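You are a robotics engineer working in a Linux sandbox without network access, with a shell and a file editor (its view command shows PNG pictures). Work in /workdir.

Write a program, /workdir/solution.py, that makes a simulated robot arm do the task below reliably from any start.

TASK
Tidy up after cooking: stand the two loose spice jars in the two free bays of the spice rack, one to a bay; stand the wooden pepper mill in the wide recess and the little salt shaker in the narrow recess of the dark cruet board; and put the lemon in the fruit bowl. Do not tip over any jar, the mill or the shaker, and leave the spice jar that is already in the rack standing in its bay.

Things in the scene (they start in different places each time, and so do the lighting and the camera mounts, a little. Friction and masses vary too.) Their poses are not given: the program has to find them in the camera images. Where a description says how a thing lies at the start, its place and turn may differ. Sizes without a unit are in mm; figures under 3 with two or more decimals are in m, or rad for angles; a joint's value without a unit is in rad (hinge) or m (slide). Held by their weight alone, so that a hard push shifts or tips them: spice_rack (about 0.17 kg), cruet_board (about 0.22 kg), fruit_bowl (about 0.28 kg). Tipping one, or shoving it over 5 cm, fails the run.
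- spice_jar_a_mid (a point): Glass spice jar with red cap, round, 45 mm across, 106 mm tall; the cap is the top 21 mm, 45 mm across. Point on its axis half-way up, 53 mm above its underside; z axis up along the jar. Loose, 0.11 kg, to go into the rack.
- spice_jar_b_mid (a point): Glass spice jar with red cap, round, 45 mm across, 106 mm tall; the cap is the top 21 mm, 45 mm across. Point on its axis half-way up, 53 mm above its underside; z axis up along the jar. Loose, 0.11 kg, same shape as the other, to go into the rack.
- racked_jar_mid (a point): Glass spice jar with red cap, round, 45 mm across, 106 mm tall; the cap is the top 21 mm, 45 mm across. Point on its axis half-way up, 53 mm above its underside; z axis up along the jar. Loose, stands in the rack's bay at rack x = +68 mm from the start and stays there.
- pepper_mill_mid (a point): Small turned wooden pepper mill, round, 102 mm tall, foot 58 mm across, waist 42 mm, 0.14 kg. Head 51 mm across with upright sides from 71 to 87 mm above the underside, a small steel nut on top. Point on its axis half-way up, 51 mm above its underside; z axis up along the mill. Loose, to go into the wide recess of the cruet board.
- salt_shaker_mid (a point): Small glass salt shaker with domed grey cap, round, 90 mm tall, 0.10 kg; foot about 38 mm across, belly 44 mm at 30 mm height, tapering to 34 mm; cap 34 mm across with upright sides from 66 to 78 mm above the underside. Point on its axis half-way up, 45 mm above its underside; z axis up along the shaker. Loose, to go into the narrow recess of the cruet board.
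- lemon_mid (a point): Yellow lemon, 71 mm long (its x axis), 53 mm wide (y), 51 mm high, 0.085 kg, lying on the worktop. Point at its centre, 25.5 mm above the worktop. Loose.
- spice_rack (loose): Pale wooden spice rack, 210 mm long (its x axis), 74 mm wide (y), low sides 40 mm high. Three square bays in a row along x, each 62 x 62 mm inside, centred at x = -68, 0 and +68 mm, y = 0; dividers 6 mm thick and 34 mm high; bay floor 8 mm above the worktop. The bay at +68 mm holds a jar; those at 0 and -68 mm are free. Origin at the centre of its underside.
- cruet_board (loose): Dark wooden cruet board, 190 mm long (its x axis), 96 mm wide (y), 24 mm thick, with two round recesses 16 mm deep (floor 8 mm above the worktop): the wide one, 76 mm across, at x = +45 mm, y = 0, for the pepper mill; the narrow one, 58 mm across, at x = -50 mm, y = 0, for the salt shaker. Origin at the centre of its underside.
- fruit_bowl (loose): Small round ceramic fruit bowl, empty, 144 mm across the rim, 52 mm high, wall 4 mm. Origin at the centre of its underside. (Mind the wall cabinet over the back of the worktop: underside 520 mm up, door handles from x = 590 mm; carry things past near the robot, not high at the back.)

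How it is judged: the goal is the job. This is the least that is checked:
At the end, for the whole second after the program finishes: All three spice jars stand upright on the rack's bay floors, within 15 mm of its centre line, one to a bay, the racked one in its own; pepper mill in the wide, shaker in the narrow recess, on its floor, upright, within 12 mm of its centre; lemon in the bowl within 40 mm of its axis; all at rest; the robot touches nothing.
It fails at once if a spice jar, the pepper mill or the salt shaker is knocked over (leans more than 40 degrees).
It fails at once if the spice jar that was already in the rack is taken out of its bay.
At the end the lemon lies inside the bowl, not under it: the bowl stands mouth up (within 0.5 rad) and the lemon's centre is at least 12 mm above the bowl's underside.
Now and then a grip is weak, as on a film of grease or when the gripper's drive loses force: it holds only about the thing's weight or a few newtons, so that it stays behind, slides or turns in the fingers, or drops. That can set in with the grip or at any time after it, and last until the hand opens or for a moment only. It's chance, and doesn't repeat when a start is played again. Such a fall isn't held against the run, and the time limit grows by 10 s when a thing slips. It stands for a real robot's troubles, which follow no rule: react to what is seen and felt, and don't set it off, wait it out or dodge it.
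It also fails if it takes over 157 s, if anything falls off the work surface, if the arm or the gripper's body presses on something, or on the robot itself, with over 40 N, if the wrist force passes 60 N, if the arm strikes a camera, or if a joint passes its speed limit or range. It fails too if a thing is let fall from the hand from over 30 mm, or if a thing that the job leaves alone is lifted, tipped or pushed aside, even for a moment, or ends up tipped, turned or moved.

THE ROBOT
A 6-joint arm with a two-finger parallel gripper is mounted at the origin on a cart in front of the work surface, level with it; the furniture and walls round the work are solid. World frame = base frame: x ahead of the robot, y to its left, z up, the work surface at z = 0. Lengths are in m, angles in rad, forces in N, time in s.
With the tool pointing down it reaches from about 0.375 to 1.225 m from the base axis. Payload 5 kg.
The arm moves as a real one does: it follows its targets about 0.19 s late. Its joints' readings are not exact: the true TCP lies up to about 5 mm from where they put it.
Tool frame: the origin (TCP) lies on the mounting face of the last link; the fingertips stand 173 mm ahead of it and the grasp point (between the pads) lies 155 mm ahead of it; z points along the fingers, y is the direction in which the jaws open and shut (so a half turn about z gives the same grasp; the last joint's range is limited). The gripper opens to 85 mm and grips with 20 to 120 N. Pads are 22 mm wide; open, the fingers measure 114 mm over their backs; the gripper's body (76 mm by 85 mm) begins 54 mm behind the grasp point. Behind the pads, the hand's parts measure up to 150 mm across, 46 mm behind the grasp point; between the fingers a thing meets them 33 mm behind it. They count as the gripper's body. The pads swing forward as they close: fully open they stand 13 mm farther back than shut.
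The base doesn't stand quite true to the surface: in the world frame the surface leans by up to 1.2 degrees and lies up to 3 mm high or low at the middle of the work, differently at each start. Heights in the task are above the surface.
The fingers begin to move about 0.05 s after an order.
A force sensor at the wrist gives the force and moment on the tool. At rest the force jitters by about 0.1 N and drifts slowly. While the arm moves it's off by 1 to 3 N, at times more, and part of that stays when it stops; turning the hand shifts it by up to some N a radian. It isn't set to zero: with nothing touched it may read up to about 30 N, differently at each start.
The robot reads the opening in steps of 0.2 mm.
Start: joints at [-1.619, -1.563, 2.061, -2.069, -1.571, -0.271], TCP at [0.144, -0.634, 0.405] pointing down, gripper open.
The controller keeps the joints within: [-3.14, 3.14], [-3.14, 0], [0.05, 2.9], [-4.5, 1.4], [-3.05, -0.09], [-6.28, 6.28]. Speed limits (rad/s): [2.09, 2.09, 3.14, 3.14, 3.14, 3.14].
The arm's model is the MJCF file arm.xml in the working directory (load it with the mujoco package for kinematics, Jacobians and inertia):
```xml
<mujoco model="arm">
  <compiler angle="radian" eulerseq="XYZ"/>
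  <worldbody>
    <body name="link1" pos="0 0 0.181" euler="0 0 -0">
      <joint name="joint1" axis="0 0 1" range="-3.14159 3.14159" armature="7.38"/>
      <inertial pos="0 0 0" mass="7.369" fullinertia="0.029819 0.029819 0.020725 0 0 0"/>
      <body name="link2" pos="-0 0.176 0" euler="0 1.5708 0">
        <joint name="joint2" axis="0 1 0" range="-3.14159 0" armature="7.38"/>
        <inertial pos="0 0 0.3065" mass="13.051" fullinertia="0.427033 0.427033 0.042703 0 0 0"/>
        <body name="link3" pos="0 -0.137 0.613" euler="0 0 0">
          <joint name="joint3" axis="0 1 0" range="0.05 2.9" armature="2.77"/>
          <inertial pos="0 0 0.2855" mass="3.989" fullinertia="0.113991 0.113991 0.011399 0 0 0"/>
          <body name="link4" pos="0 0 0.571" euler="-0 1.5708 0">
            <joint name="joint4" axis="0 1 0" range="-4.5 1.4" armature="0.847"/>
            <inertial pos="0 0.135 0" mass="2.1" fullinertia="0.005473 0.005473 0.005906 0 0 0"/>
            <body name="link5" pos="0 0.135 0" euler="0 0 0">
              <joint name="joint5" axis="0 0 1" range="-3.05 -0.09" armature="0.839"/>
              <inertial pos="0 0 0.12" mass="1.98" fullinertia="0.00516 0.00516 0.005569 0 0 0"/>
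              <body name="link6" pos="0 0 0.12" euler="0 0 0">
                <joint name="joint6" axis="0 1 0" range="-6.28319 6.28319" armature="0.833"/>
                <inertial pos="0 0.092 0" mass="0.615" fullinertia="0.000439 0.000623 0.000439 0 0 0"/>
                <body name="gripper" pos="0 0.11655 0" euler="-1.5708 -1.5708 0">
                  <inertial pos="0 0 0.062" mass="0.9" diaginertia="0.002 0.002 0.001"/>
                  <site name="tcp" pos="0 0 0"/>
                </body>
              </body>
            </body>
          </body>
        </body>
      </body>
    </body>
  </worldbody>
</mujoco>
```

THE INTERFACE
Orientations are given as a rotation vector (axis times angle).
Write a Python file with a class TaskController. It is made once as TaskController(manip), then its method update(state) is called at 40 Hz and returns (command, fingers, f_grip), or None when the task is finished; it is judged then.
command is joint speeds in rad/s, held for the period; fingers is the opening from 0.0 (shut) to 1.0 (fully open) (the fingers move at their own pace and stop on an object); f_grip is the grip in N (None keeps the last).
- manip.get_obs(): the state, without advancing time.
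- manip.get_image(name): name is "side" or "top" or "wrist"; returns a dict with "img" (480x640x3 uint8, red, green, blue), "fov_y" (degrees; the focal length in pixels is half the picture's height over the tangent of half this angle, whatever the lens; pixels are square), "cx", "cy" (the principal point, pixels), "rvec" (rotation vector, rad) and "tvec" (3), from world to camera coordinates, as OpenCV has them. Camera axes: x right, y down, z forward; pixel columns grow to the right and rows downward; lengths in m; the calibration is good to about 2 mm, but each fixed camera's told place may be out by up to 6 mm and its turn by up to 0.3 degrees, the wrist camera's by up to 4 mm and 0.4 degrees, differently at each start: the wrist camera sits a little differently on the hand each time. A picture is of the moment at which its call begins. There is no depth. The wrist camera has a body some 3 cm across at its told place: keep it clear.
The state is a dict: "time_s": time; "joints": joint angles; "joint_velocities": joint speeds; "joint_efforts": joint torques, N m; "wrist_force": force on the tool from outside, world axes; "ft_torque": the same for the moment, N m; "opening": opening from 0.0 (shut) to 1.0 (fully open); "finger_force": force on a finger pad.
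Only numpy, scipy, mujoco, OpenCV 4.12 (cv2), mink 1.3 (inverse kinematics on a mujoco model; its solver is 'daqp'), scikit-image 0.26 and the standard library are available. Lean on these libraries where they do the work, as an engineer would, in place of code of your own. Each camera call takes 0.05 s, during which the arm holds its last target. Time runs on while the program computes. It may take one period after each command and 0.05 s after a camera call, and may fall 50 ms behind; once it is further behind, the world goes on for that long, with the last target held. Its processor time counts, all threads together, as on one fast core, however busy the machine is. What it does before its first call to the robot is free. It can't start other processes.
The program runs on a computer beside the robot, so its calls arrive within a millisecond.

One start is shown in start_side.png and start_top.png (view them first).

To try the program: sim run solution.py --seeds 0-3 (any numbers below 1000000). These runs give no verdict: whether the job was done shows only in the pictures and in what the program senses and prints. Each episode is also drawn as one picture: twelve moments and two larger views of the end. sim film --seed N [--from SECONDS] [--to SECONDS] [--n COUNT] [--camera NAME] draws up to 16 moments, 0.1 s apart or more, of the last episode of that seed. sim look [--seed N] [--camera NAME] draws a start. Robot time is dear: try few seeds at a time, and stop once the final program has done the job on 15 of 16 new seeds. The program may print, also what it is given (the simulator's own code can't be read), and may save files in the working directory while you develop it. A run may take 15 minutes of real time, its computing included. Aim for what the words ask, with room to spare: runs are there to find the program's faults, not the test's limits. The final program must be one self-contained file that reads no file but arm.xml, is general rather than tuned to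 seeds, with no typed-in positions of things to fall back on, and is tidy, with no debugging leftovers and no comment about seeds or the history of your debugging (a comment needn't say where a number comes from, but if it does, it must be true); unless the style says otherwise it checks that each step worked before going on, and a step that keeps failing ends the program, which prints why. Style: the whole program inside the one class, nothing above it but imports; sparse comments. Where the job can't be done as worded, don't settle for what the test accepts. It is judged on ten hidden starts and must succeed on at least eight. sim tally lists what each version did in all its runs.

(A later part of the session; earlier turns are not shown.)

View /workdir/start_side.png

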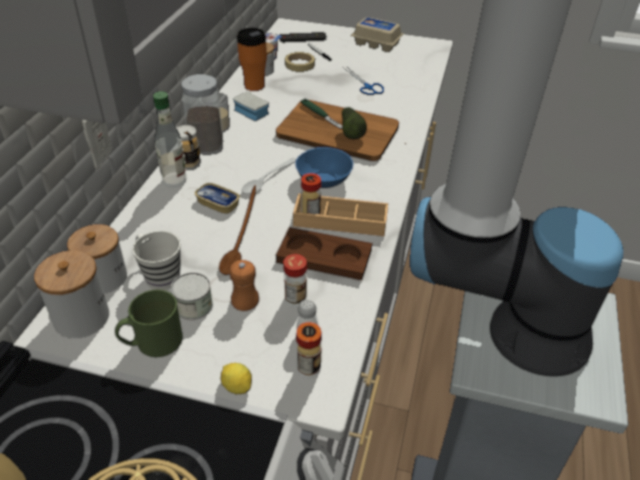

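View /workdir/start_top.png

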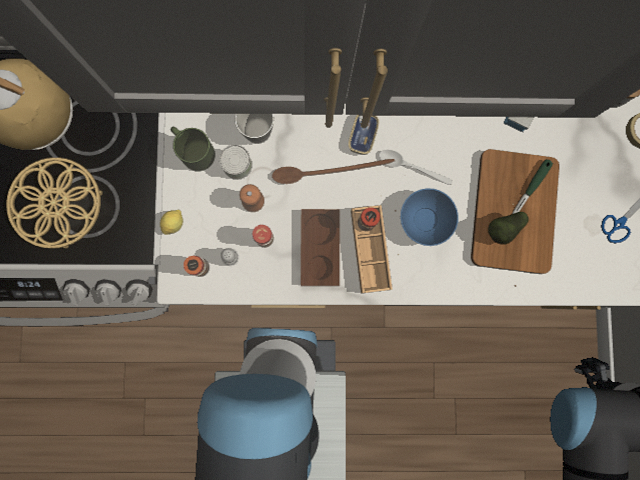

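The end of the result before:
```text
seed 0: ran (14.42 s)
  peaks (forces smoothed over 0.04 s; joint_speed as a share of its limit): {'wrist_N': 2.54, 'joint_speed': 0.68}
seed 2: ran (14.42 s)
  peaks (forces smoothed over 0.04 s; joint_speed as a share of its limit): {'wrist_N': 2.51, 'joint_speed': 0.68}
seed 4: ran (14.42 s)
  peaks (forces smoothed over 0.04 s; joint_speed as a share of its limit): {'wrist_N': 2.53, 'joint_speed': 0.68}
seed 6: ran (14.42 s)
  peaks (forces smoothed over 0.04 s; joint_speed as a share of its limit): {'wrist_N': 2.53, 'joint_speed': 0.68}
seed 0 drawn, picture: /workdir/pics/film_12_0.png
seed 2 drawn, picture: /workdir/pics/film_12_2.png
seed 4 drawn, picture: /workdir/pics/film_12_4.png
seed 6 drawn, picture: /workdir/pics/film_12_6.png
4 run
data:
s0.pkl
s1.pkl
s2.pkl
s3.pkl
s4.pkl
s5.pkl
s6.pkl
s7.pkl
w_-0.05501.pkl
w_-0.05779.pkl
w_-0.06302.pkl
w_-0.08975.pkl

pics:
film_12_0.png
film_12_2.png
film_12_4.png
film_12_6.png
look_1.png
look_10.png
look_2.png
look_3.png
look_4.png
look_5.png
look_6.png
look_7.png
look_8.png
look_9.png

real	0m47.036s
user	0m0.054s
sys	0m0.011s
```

```bash
cd /workdir/data; mv w_-0.05779.pkl w0.pkl; mv w_-0.05501.pkl w2.pkl; mv w_-0.06302.pkl w4.pkl; mv w_-0.08975.pkl w6.pkl; cd ..; cat > b.py <<'E'
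import pickle,numpy as np,cv2
np.set_printoptions(precision=4,suppress=True,linewidth=200)
S,L=pickle.load(open('data/w0.pkl','rb'))
s=[c['img'] for c in S[2:11]]
cv2.imwrite('m.png',np.vstack([np.hstack(s[k:k+3]) for k in (0,3,6)])[...,::-1])
for st,q in L[100:175:2]: print(round(st['time_s'],3),q-st['joints'],st['wrist_force'])
s=[]
for k in (2,4,6):
    S,L=pickle.load(open(f'data/w{k}.pkl','rb'));s.append(np.hstack([S[i]['img'] for i in (3,5,6)]))
cv2.imwrite('m2.png',np.vstack(s)[...,::-1])
E
python b.py
```

View /workdir/m.png

View /workdir/m2.png

View /workdir/pics/film_12_0.png

```text
2.65 [ 0.0851 -0.0688  0.0559  0.0129  0.0001  0.0845] [  7.081   11.6352 -23.8505]
2.7 [ 0.1    -0.0745  0.059   0.0154  0.0001  0.0993] [  6.3223  13.6967 -25.716 ]
2.75 [ 0.1097 -0.0749  0.0578  0.0169  0.0001  0.1091] [  8.0198  14.9322 -26.5428]
2.8 [ 0.1126 -0.0702  0.053   0.0171  0.      0.112 ] [  8.2854  13.7869 -26.5062]
2.85 [ 0.1075 -0.0616  0.0456  0.0159  0.      0.1071] [  7.5888  12.7677 -22.6628]
2.9 [ 0.0946 -0.0504  0.0368  0.0136 -0.      0.0944] [  7.4797  13.9034 -23.2771]
2.95 [ 0.0759 -0.0383  0.0276  0.0107 -0.0001  0.076 ] [  7.8132  16.1195 -23.2225]
3.0 [ 0.0549 -0.0267  0.0191  0.0076 -0.0001  0.0551] [  5.3036  13.6087 -23.2092]
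3.05 [ 0.0363 -0.0173  0.0124  0.005  -0.0001  0.0368] [  6.1481  14.8478 -22.666 ]
3.1 [ 0.023  -0.0108  0.0078  0.0032 -0.0001  0.0237] [  7.4436  17.1175 -23.6423]
3.15 [ 0.0143 -0.0066  0.0048  0.002  -0.0001  0.0149] [  6.8151  15.3452 -24.6549]
3.2 [ 0.0087 -0.004   0.0029  0.0012 -0.      0.0093] [  6.1573  14.315  -24.2799]
3.25 [ 0.0053 -0.0024  0.0018  0.0008 -0.      0.0057] [  6.6731  14.2473 -23.8296]
3.3 [ 0.0032 -0.0014  0.0011  0.0005 -0.      0.0035] [  6.5628  14.1358 -24.3451]
3.35 [ 0.0019 -0.0009  0.0007  0.0003 -0.      0.0021] [  6.3419  13.7465 -24.001 ]
3.4 [ 0.0011 -0.0005  0.0004  0.0002 -0.      0.0013] [  6.2972  13.9281 -24.0307]
3.45 [ 0.0007 -0.0003  0.0002  0.0001  0.      0.0008] [  6.309   14.0766 -24.118 ]
3.5 [ 0.0004 -0.0002  0.0002  0.0001 -0.      0.0004] [  6.4844  14.2879 -24.2899]
3.6 [ 0.0002 -0.0001  0.0001  0.     -0.      0.0002] [  6.1553  14.1917 -24.3573]
3.65 [ 0.0027 -0.001   0.0007  0.0003  0.      0.0027] [  6.2547  14.0945 -24.2519]
3.7 [ 0.0109 -0.0041  0.0028  0.0013 -0.      0.0108] [  6.2987  13.6096 -24.1892]
3.75 [ 0.0258 -0.0092  0.0062  0.003   0.      0.0257] [  6.4596  13.1353 -24.6287]
3.8 [ 0.0467 -0.0156  0.0105  0.0052  0.0001  0.0465] [  6.9005  12.0495 -23.7402]
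3.85 [ 0.0717 -0.0218  0.0144  0.0074  0.0001  0.0713] [  7.522   11.7281 -23.9363]
3.9 [ 0.0982 -0.0261  0.0171  0.009   0.0001  0.0976] [  6.8627  10.9865 -25.758 ]
3.95 [ 0.1232 -0.0274  0.0178  0.0097  0.0001  0.1225] [  6.5835  12.7922 -25.0131]
4.0 [ 0.1435 -0.0254  0.0163  0.009   0.0001  0.1427] [  4.8588  13.161  -24.6404]
4.05 [ 0.1564 -0.0205  0.0131  0.0074  0.0001  0.1557] [  7.1294  12.4014 -23.4979]
4.1 [ 0.1599 -0.014   0.0089  0.0051  0.      0.1592] [  7.4808  12.2562 -24.1   ]
4.15 [ 0.153  -0.0075  0.0048  0.0027  0.      0.1525] [  7.4667  11.8106 -25.0987]
4.2 [ 0.1364 -0.0024  0.0016  0.0009 -0.      0.1361] [  8.3496  13.0158 -22.6065]
4.25 [ 0.1123  0.0007 -0.0004 -0.0002 -0.0001  0.1123] [  6.6808  13.7605 -22.9511]
4.3 [ 0.0843  0.0019 -0.0011 -0.0006 -0.0001  0.0846] [  7.0802  15.2977 -23.1322]
4.35 [ 0.0576  0.0018 -0.0011 -0.0006 -0.0001  0.0581] [  6.8551  15.1253 -25.4579]
4.4 [ 0.0371  0.0014 -0.0008 -0.0005 -0.0001  0.0378] [  5.2983  16.5437 -24.0668]
4.45 [ 0.0232  0.001  -0.0006 -0.0003 -0.0001  0.024 ] [  7.0768  16.1213 -25.1475]
4.5 [ 0.0143  0.0007 -0.0004 -0.0002 -0.0001  0.0149] [  6.6223  15.0175 -24.6808]
4.55 [ 0.0087  0.0004 -0.0002 -0.0002 -0.      0.0092] [  7.1275  15.4045 -24.6728]
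```

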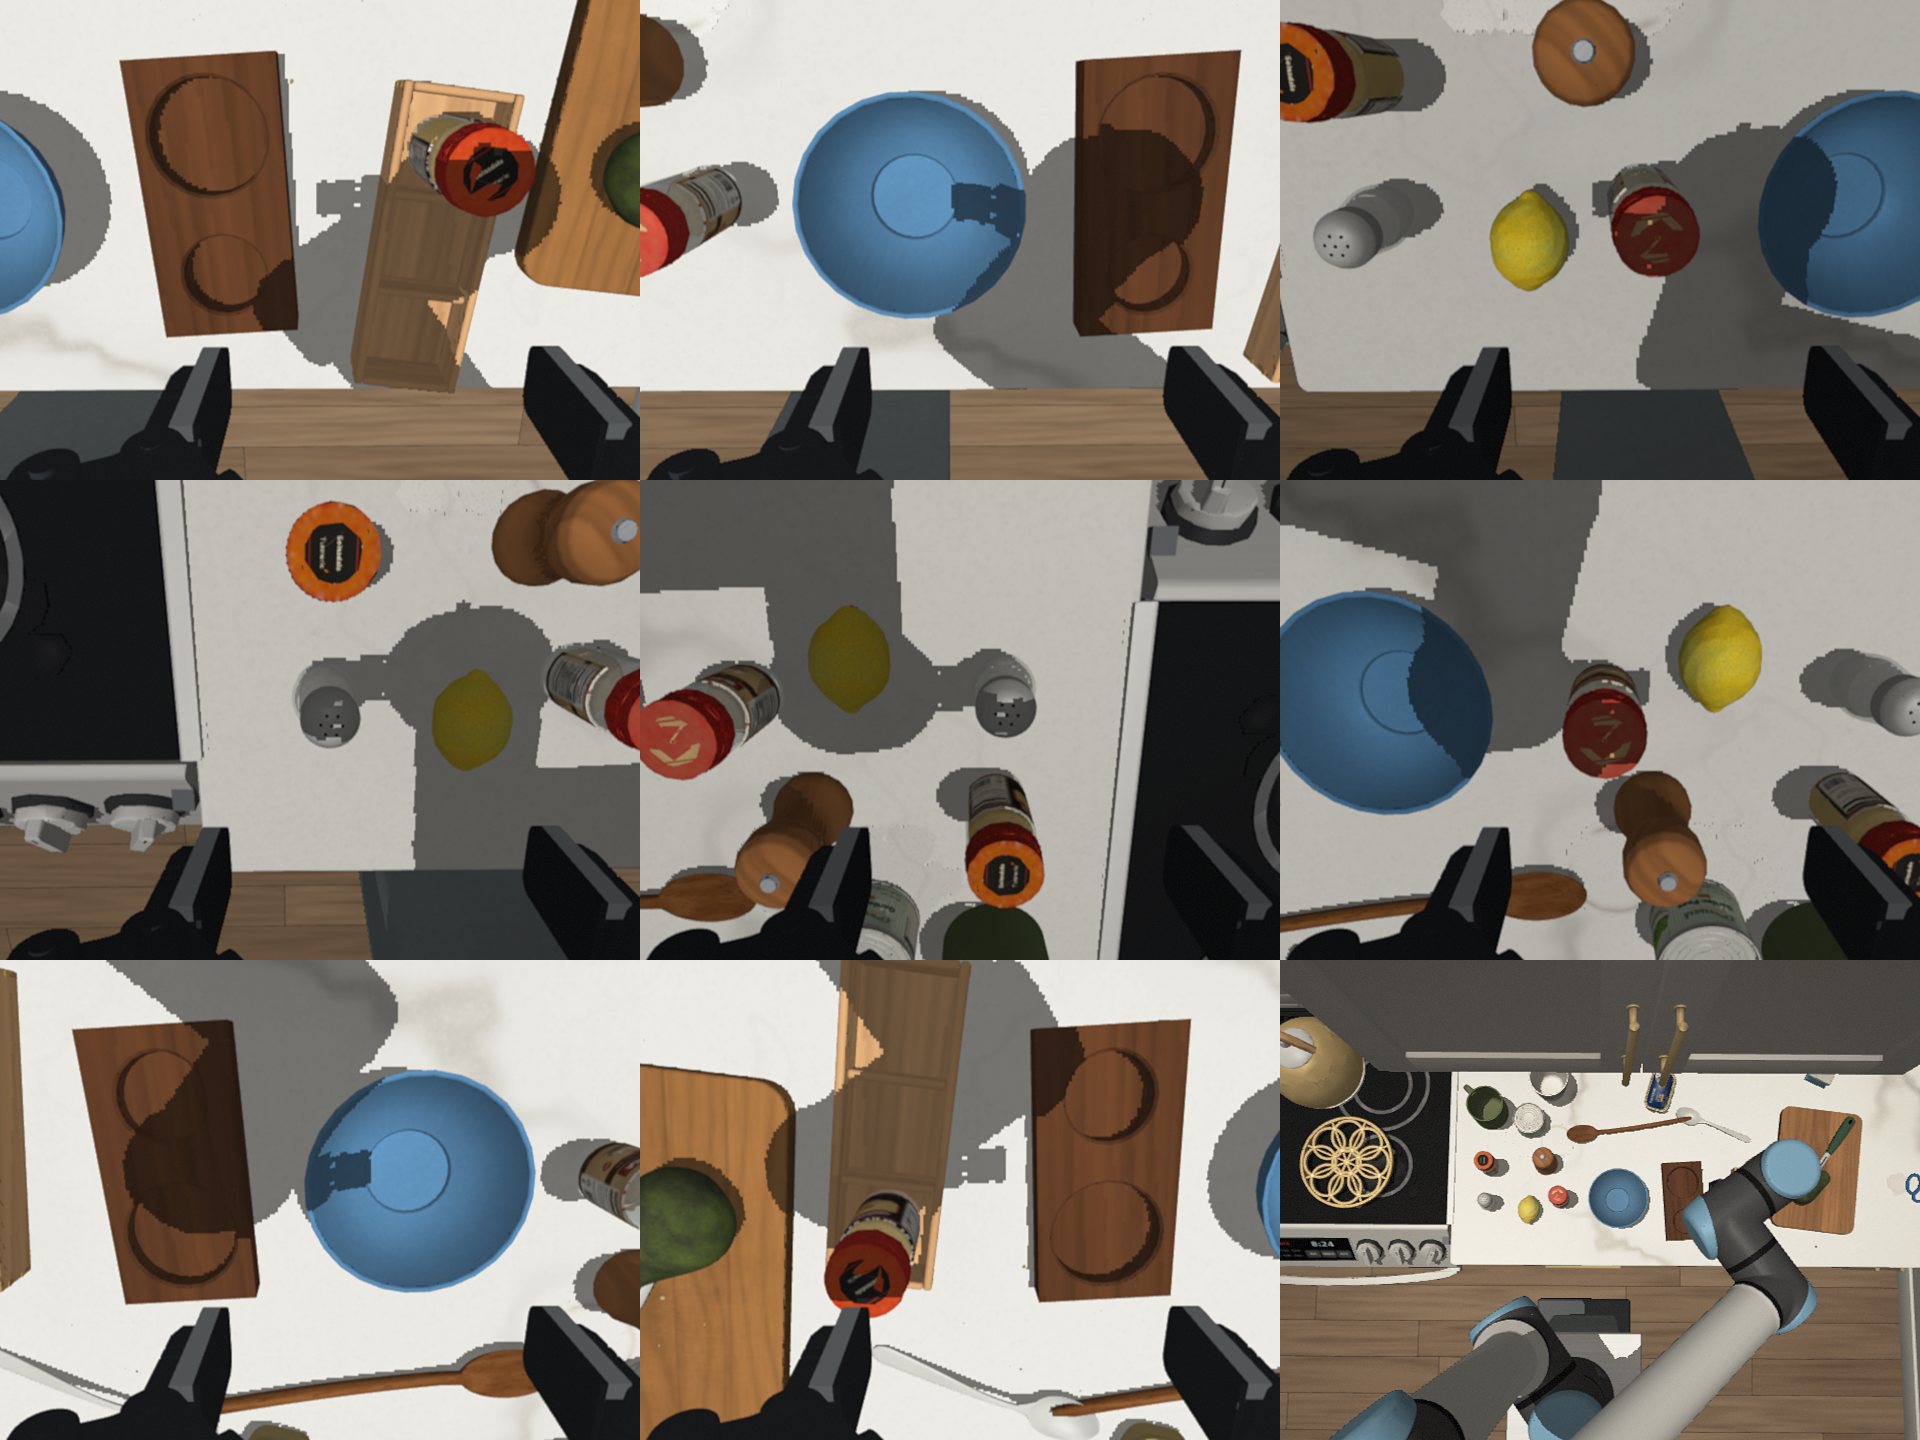

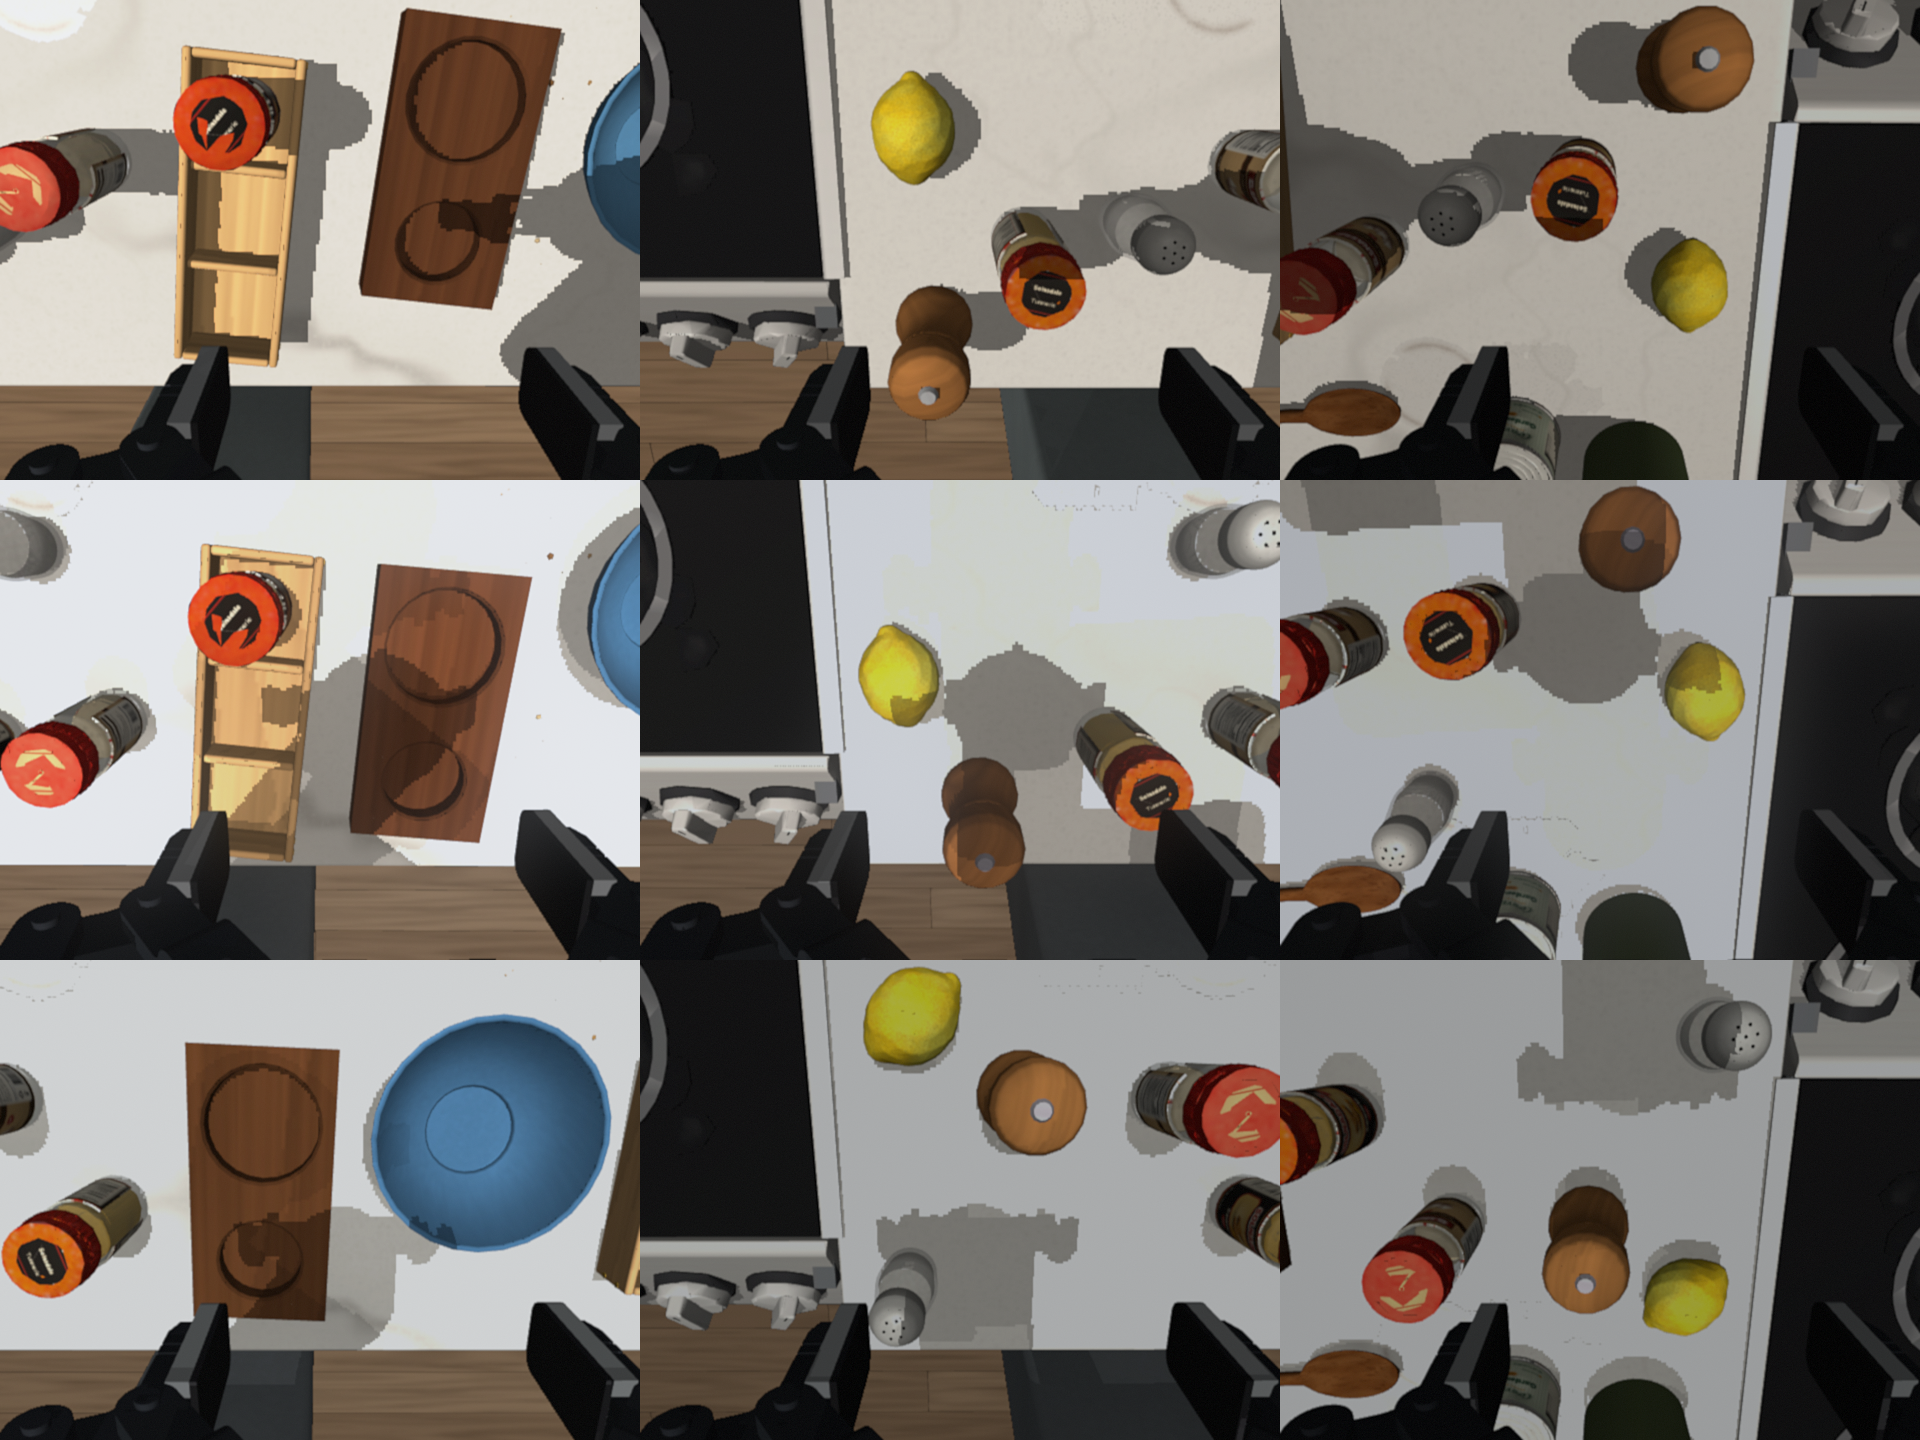

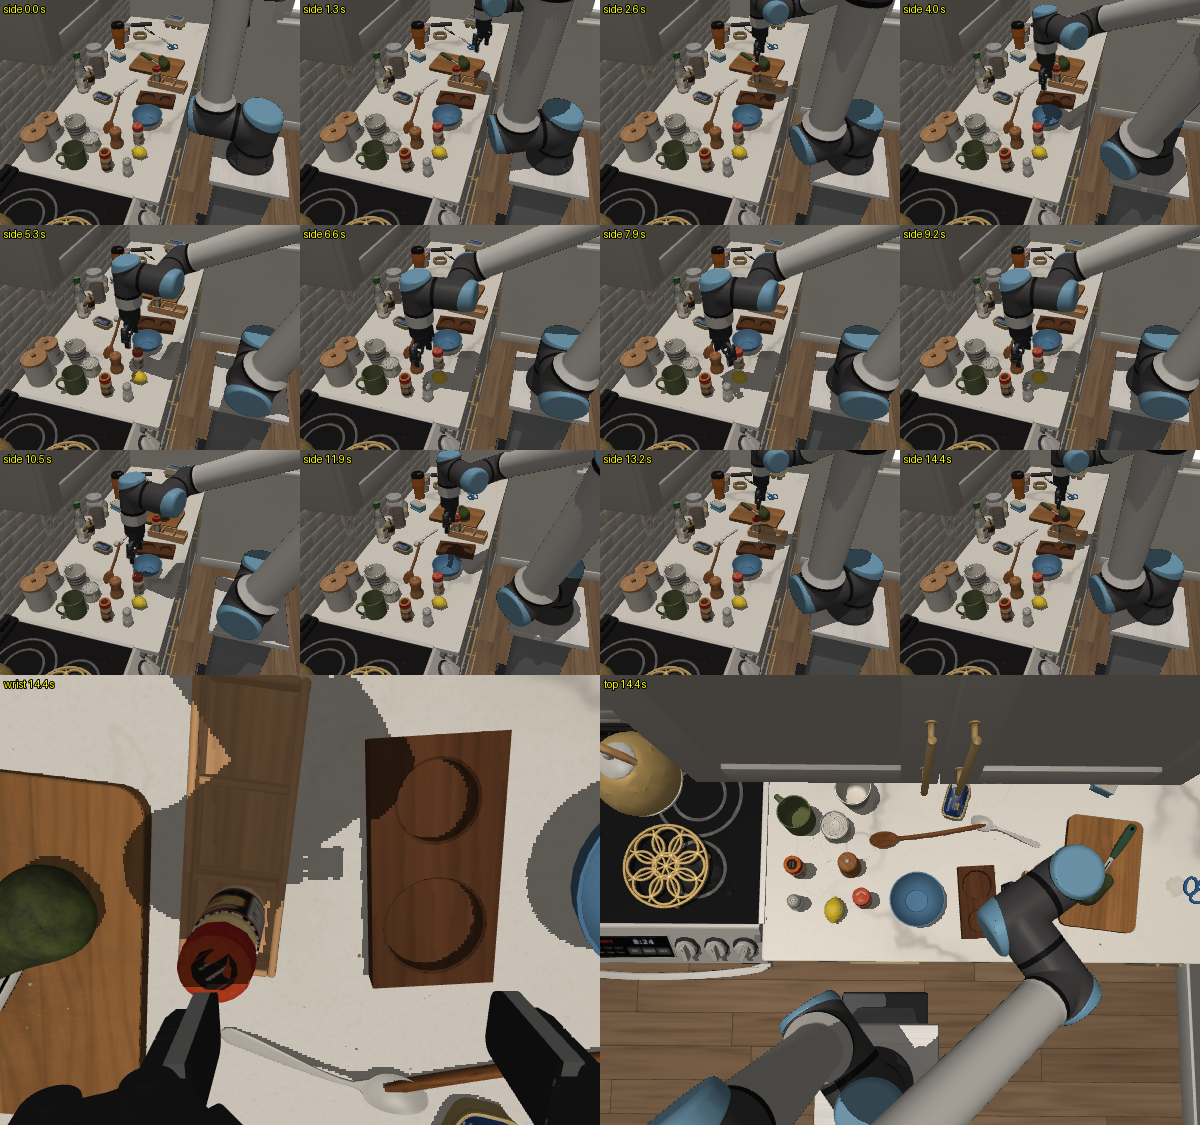

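```bash
cd /workdir; cat > c.py <<'E'
import pickle,numpy as np,cv2
def hsv(img):
    f=img.astype(np.float32)+1
    s=f[::4,::4].reshape(-1,3);g=s[(s.min(1)>.72*s.max(1))];g=g[g.sum(1)>=np.percentile(g.sum(1),60)]
    w=np.median(g,0)
    h=cv2.cvtColor(f/w,cv2.COLOR_RGB2HSV);h[...,0]=(h[...,0]+60)%360-60
    return h,w
def viz(img):
    h,w=hsv(img);print(w)
    a=cv2.applyColorMap(np.clip((h[...,0]+10)/80*255,0,255).astype('u1'),cv2.COLORMAP_TURBO);a[h[...,1]<.25]=255
    b=cv2.applyColorMap(np.clip(h[...,1]*255,0,255).astype('u1'),cv2.COLORMAP_TURBO)
    return np.hstack([img[...,::-1],a,b])
o=[]
for i in (0,1,3,4,5,6):
    im=pickle.load(open(f'data/s{i}.pkl','rb'))['top']['img'];v=viz(im)
    o.append(cv2.resize(np.hstack([v[160:310,140+k*640:480+k*640] for k in range(3)]),None,fx=2,fy=2,interpolation=0))
cv2.imwrite('m.png',np.vstack(o))
o=[]
for k,i in ((0,2),(0,4),(4,3),(2,5)):
    o.append(viz(pickle.load(open(f'data/w{k}.pkl','rb'))[0][i]['img']))
cv2.imwrite('m2.png',np.vstack(o))
E
python c.py
```

View /workdir/m.png

View /workdir/m2.png

```text
[227. 223. 210.]
[223. 213. 191.]
[224. 220. 209.]
[225. 227. 225.]
[221. 223. 224.]
[197. 195. 193.]
[236. 234. 230.]
[176. 174. 168.]
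[229. 232. 236.]
[207. 200. 189.]
```

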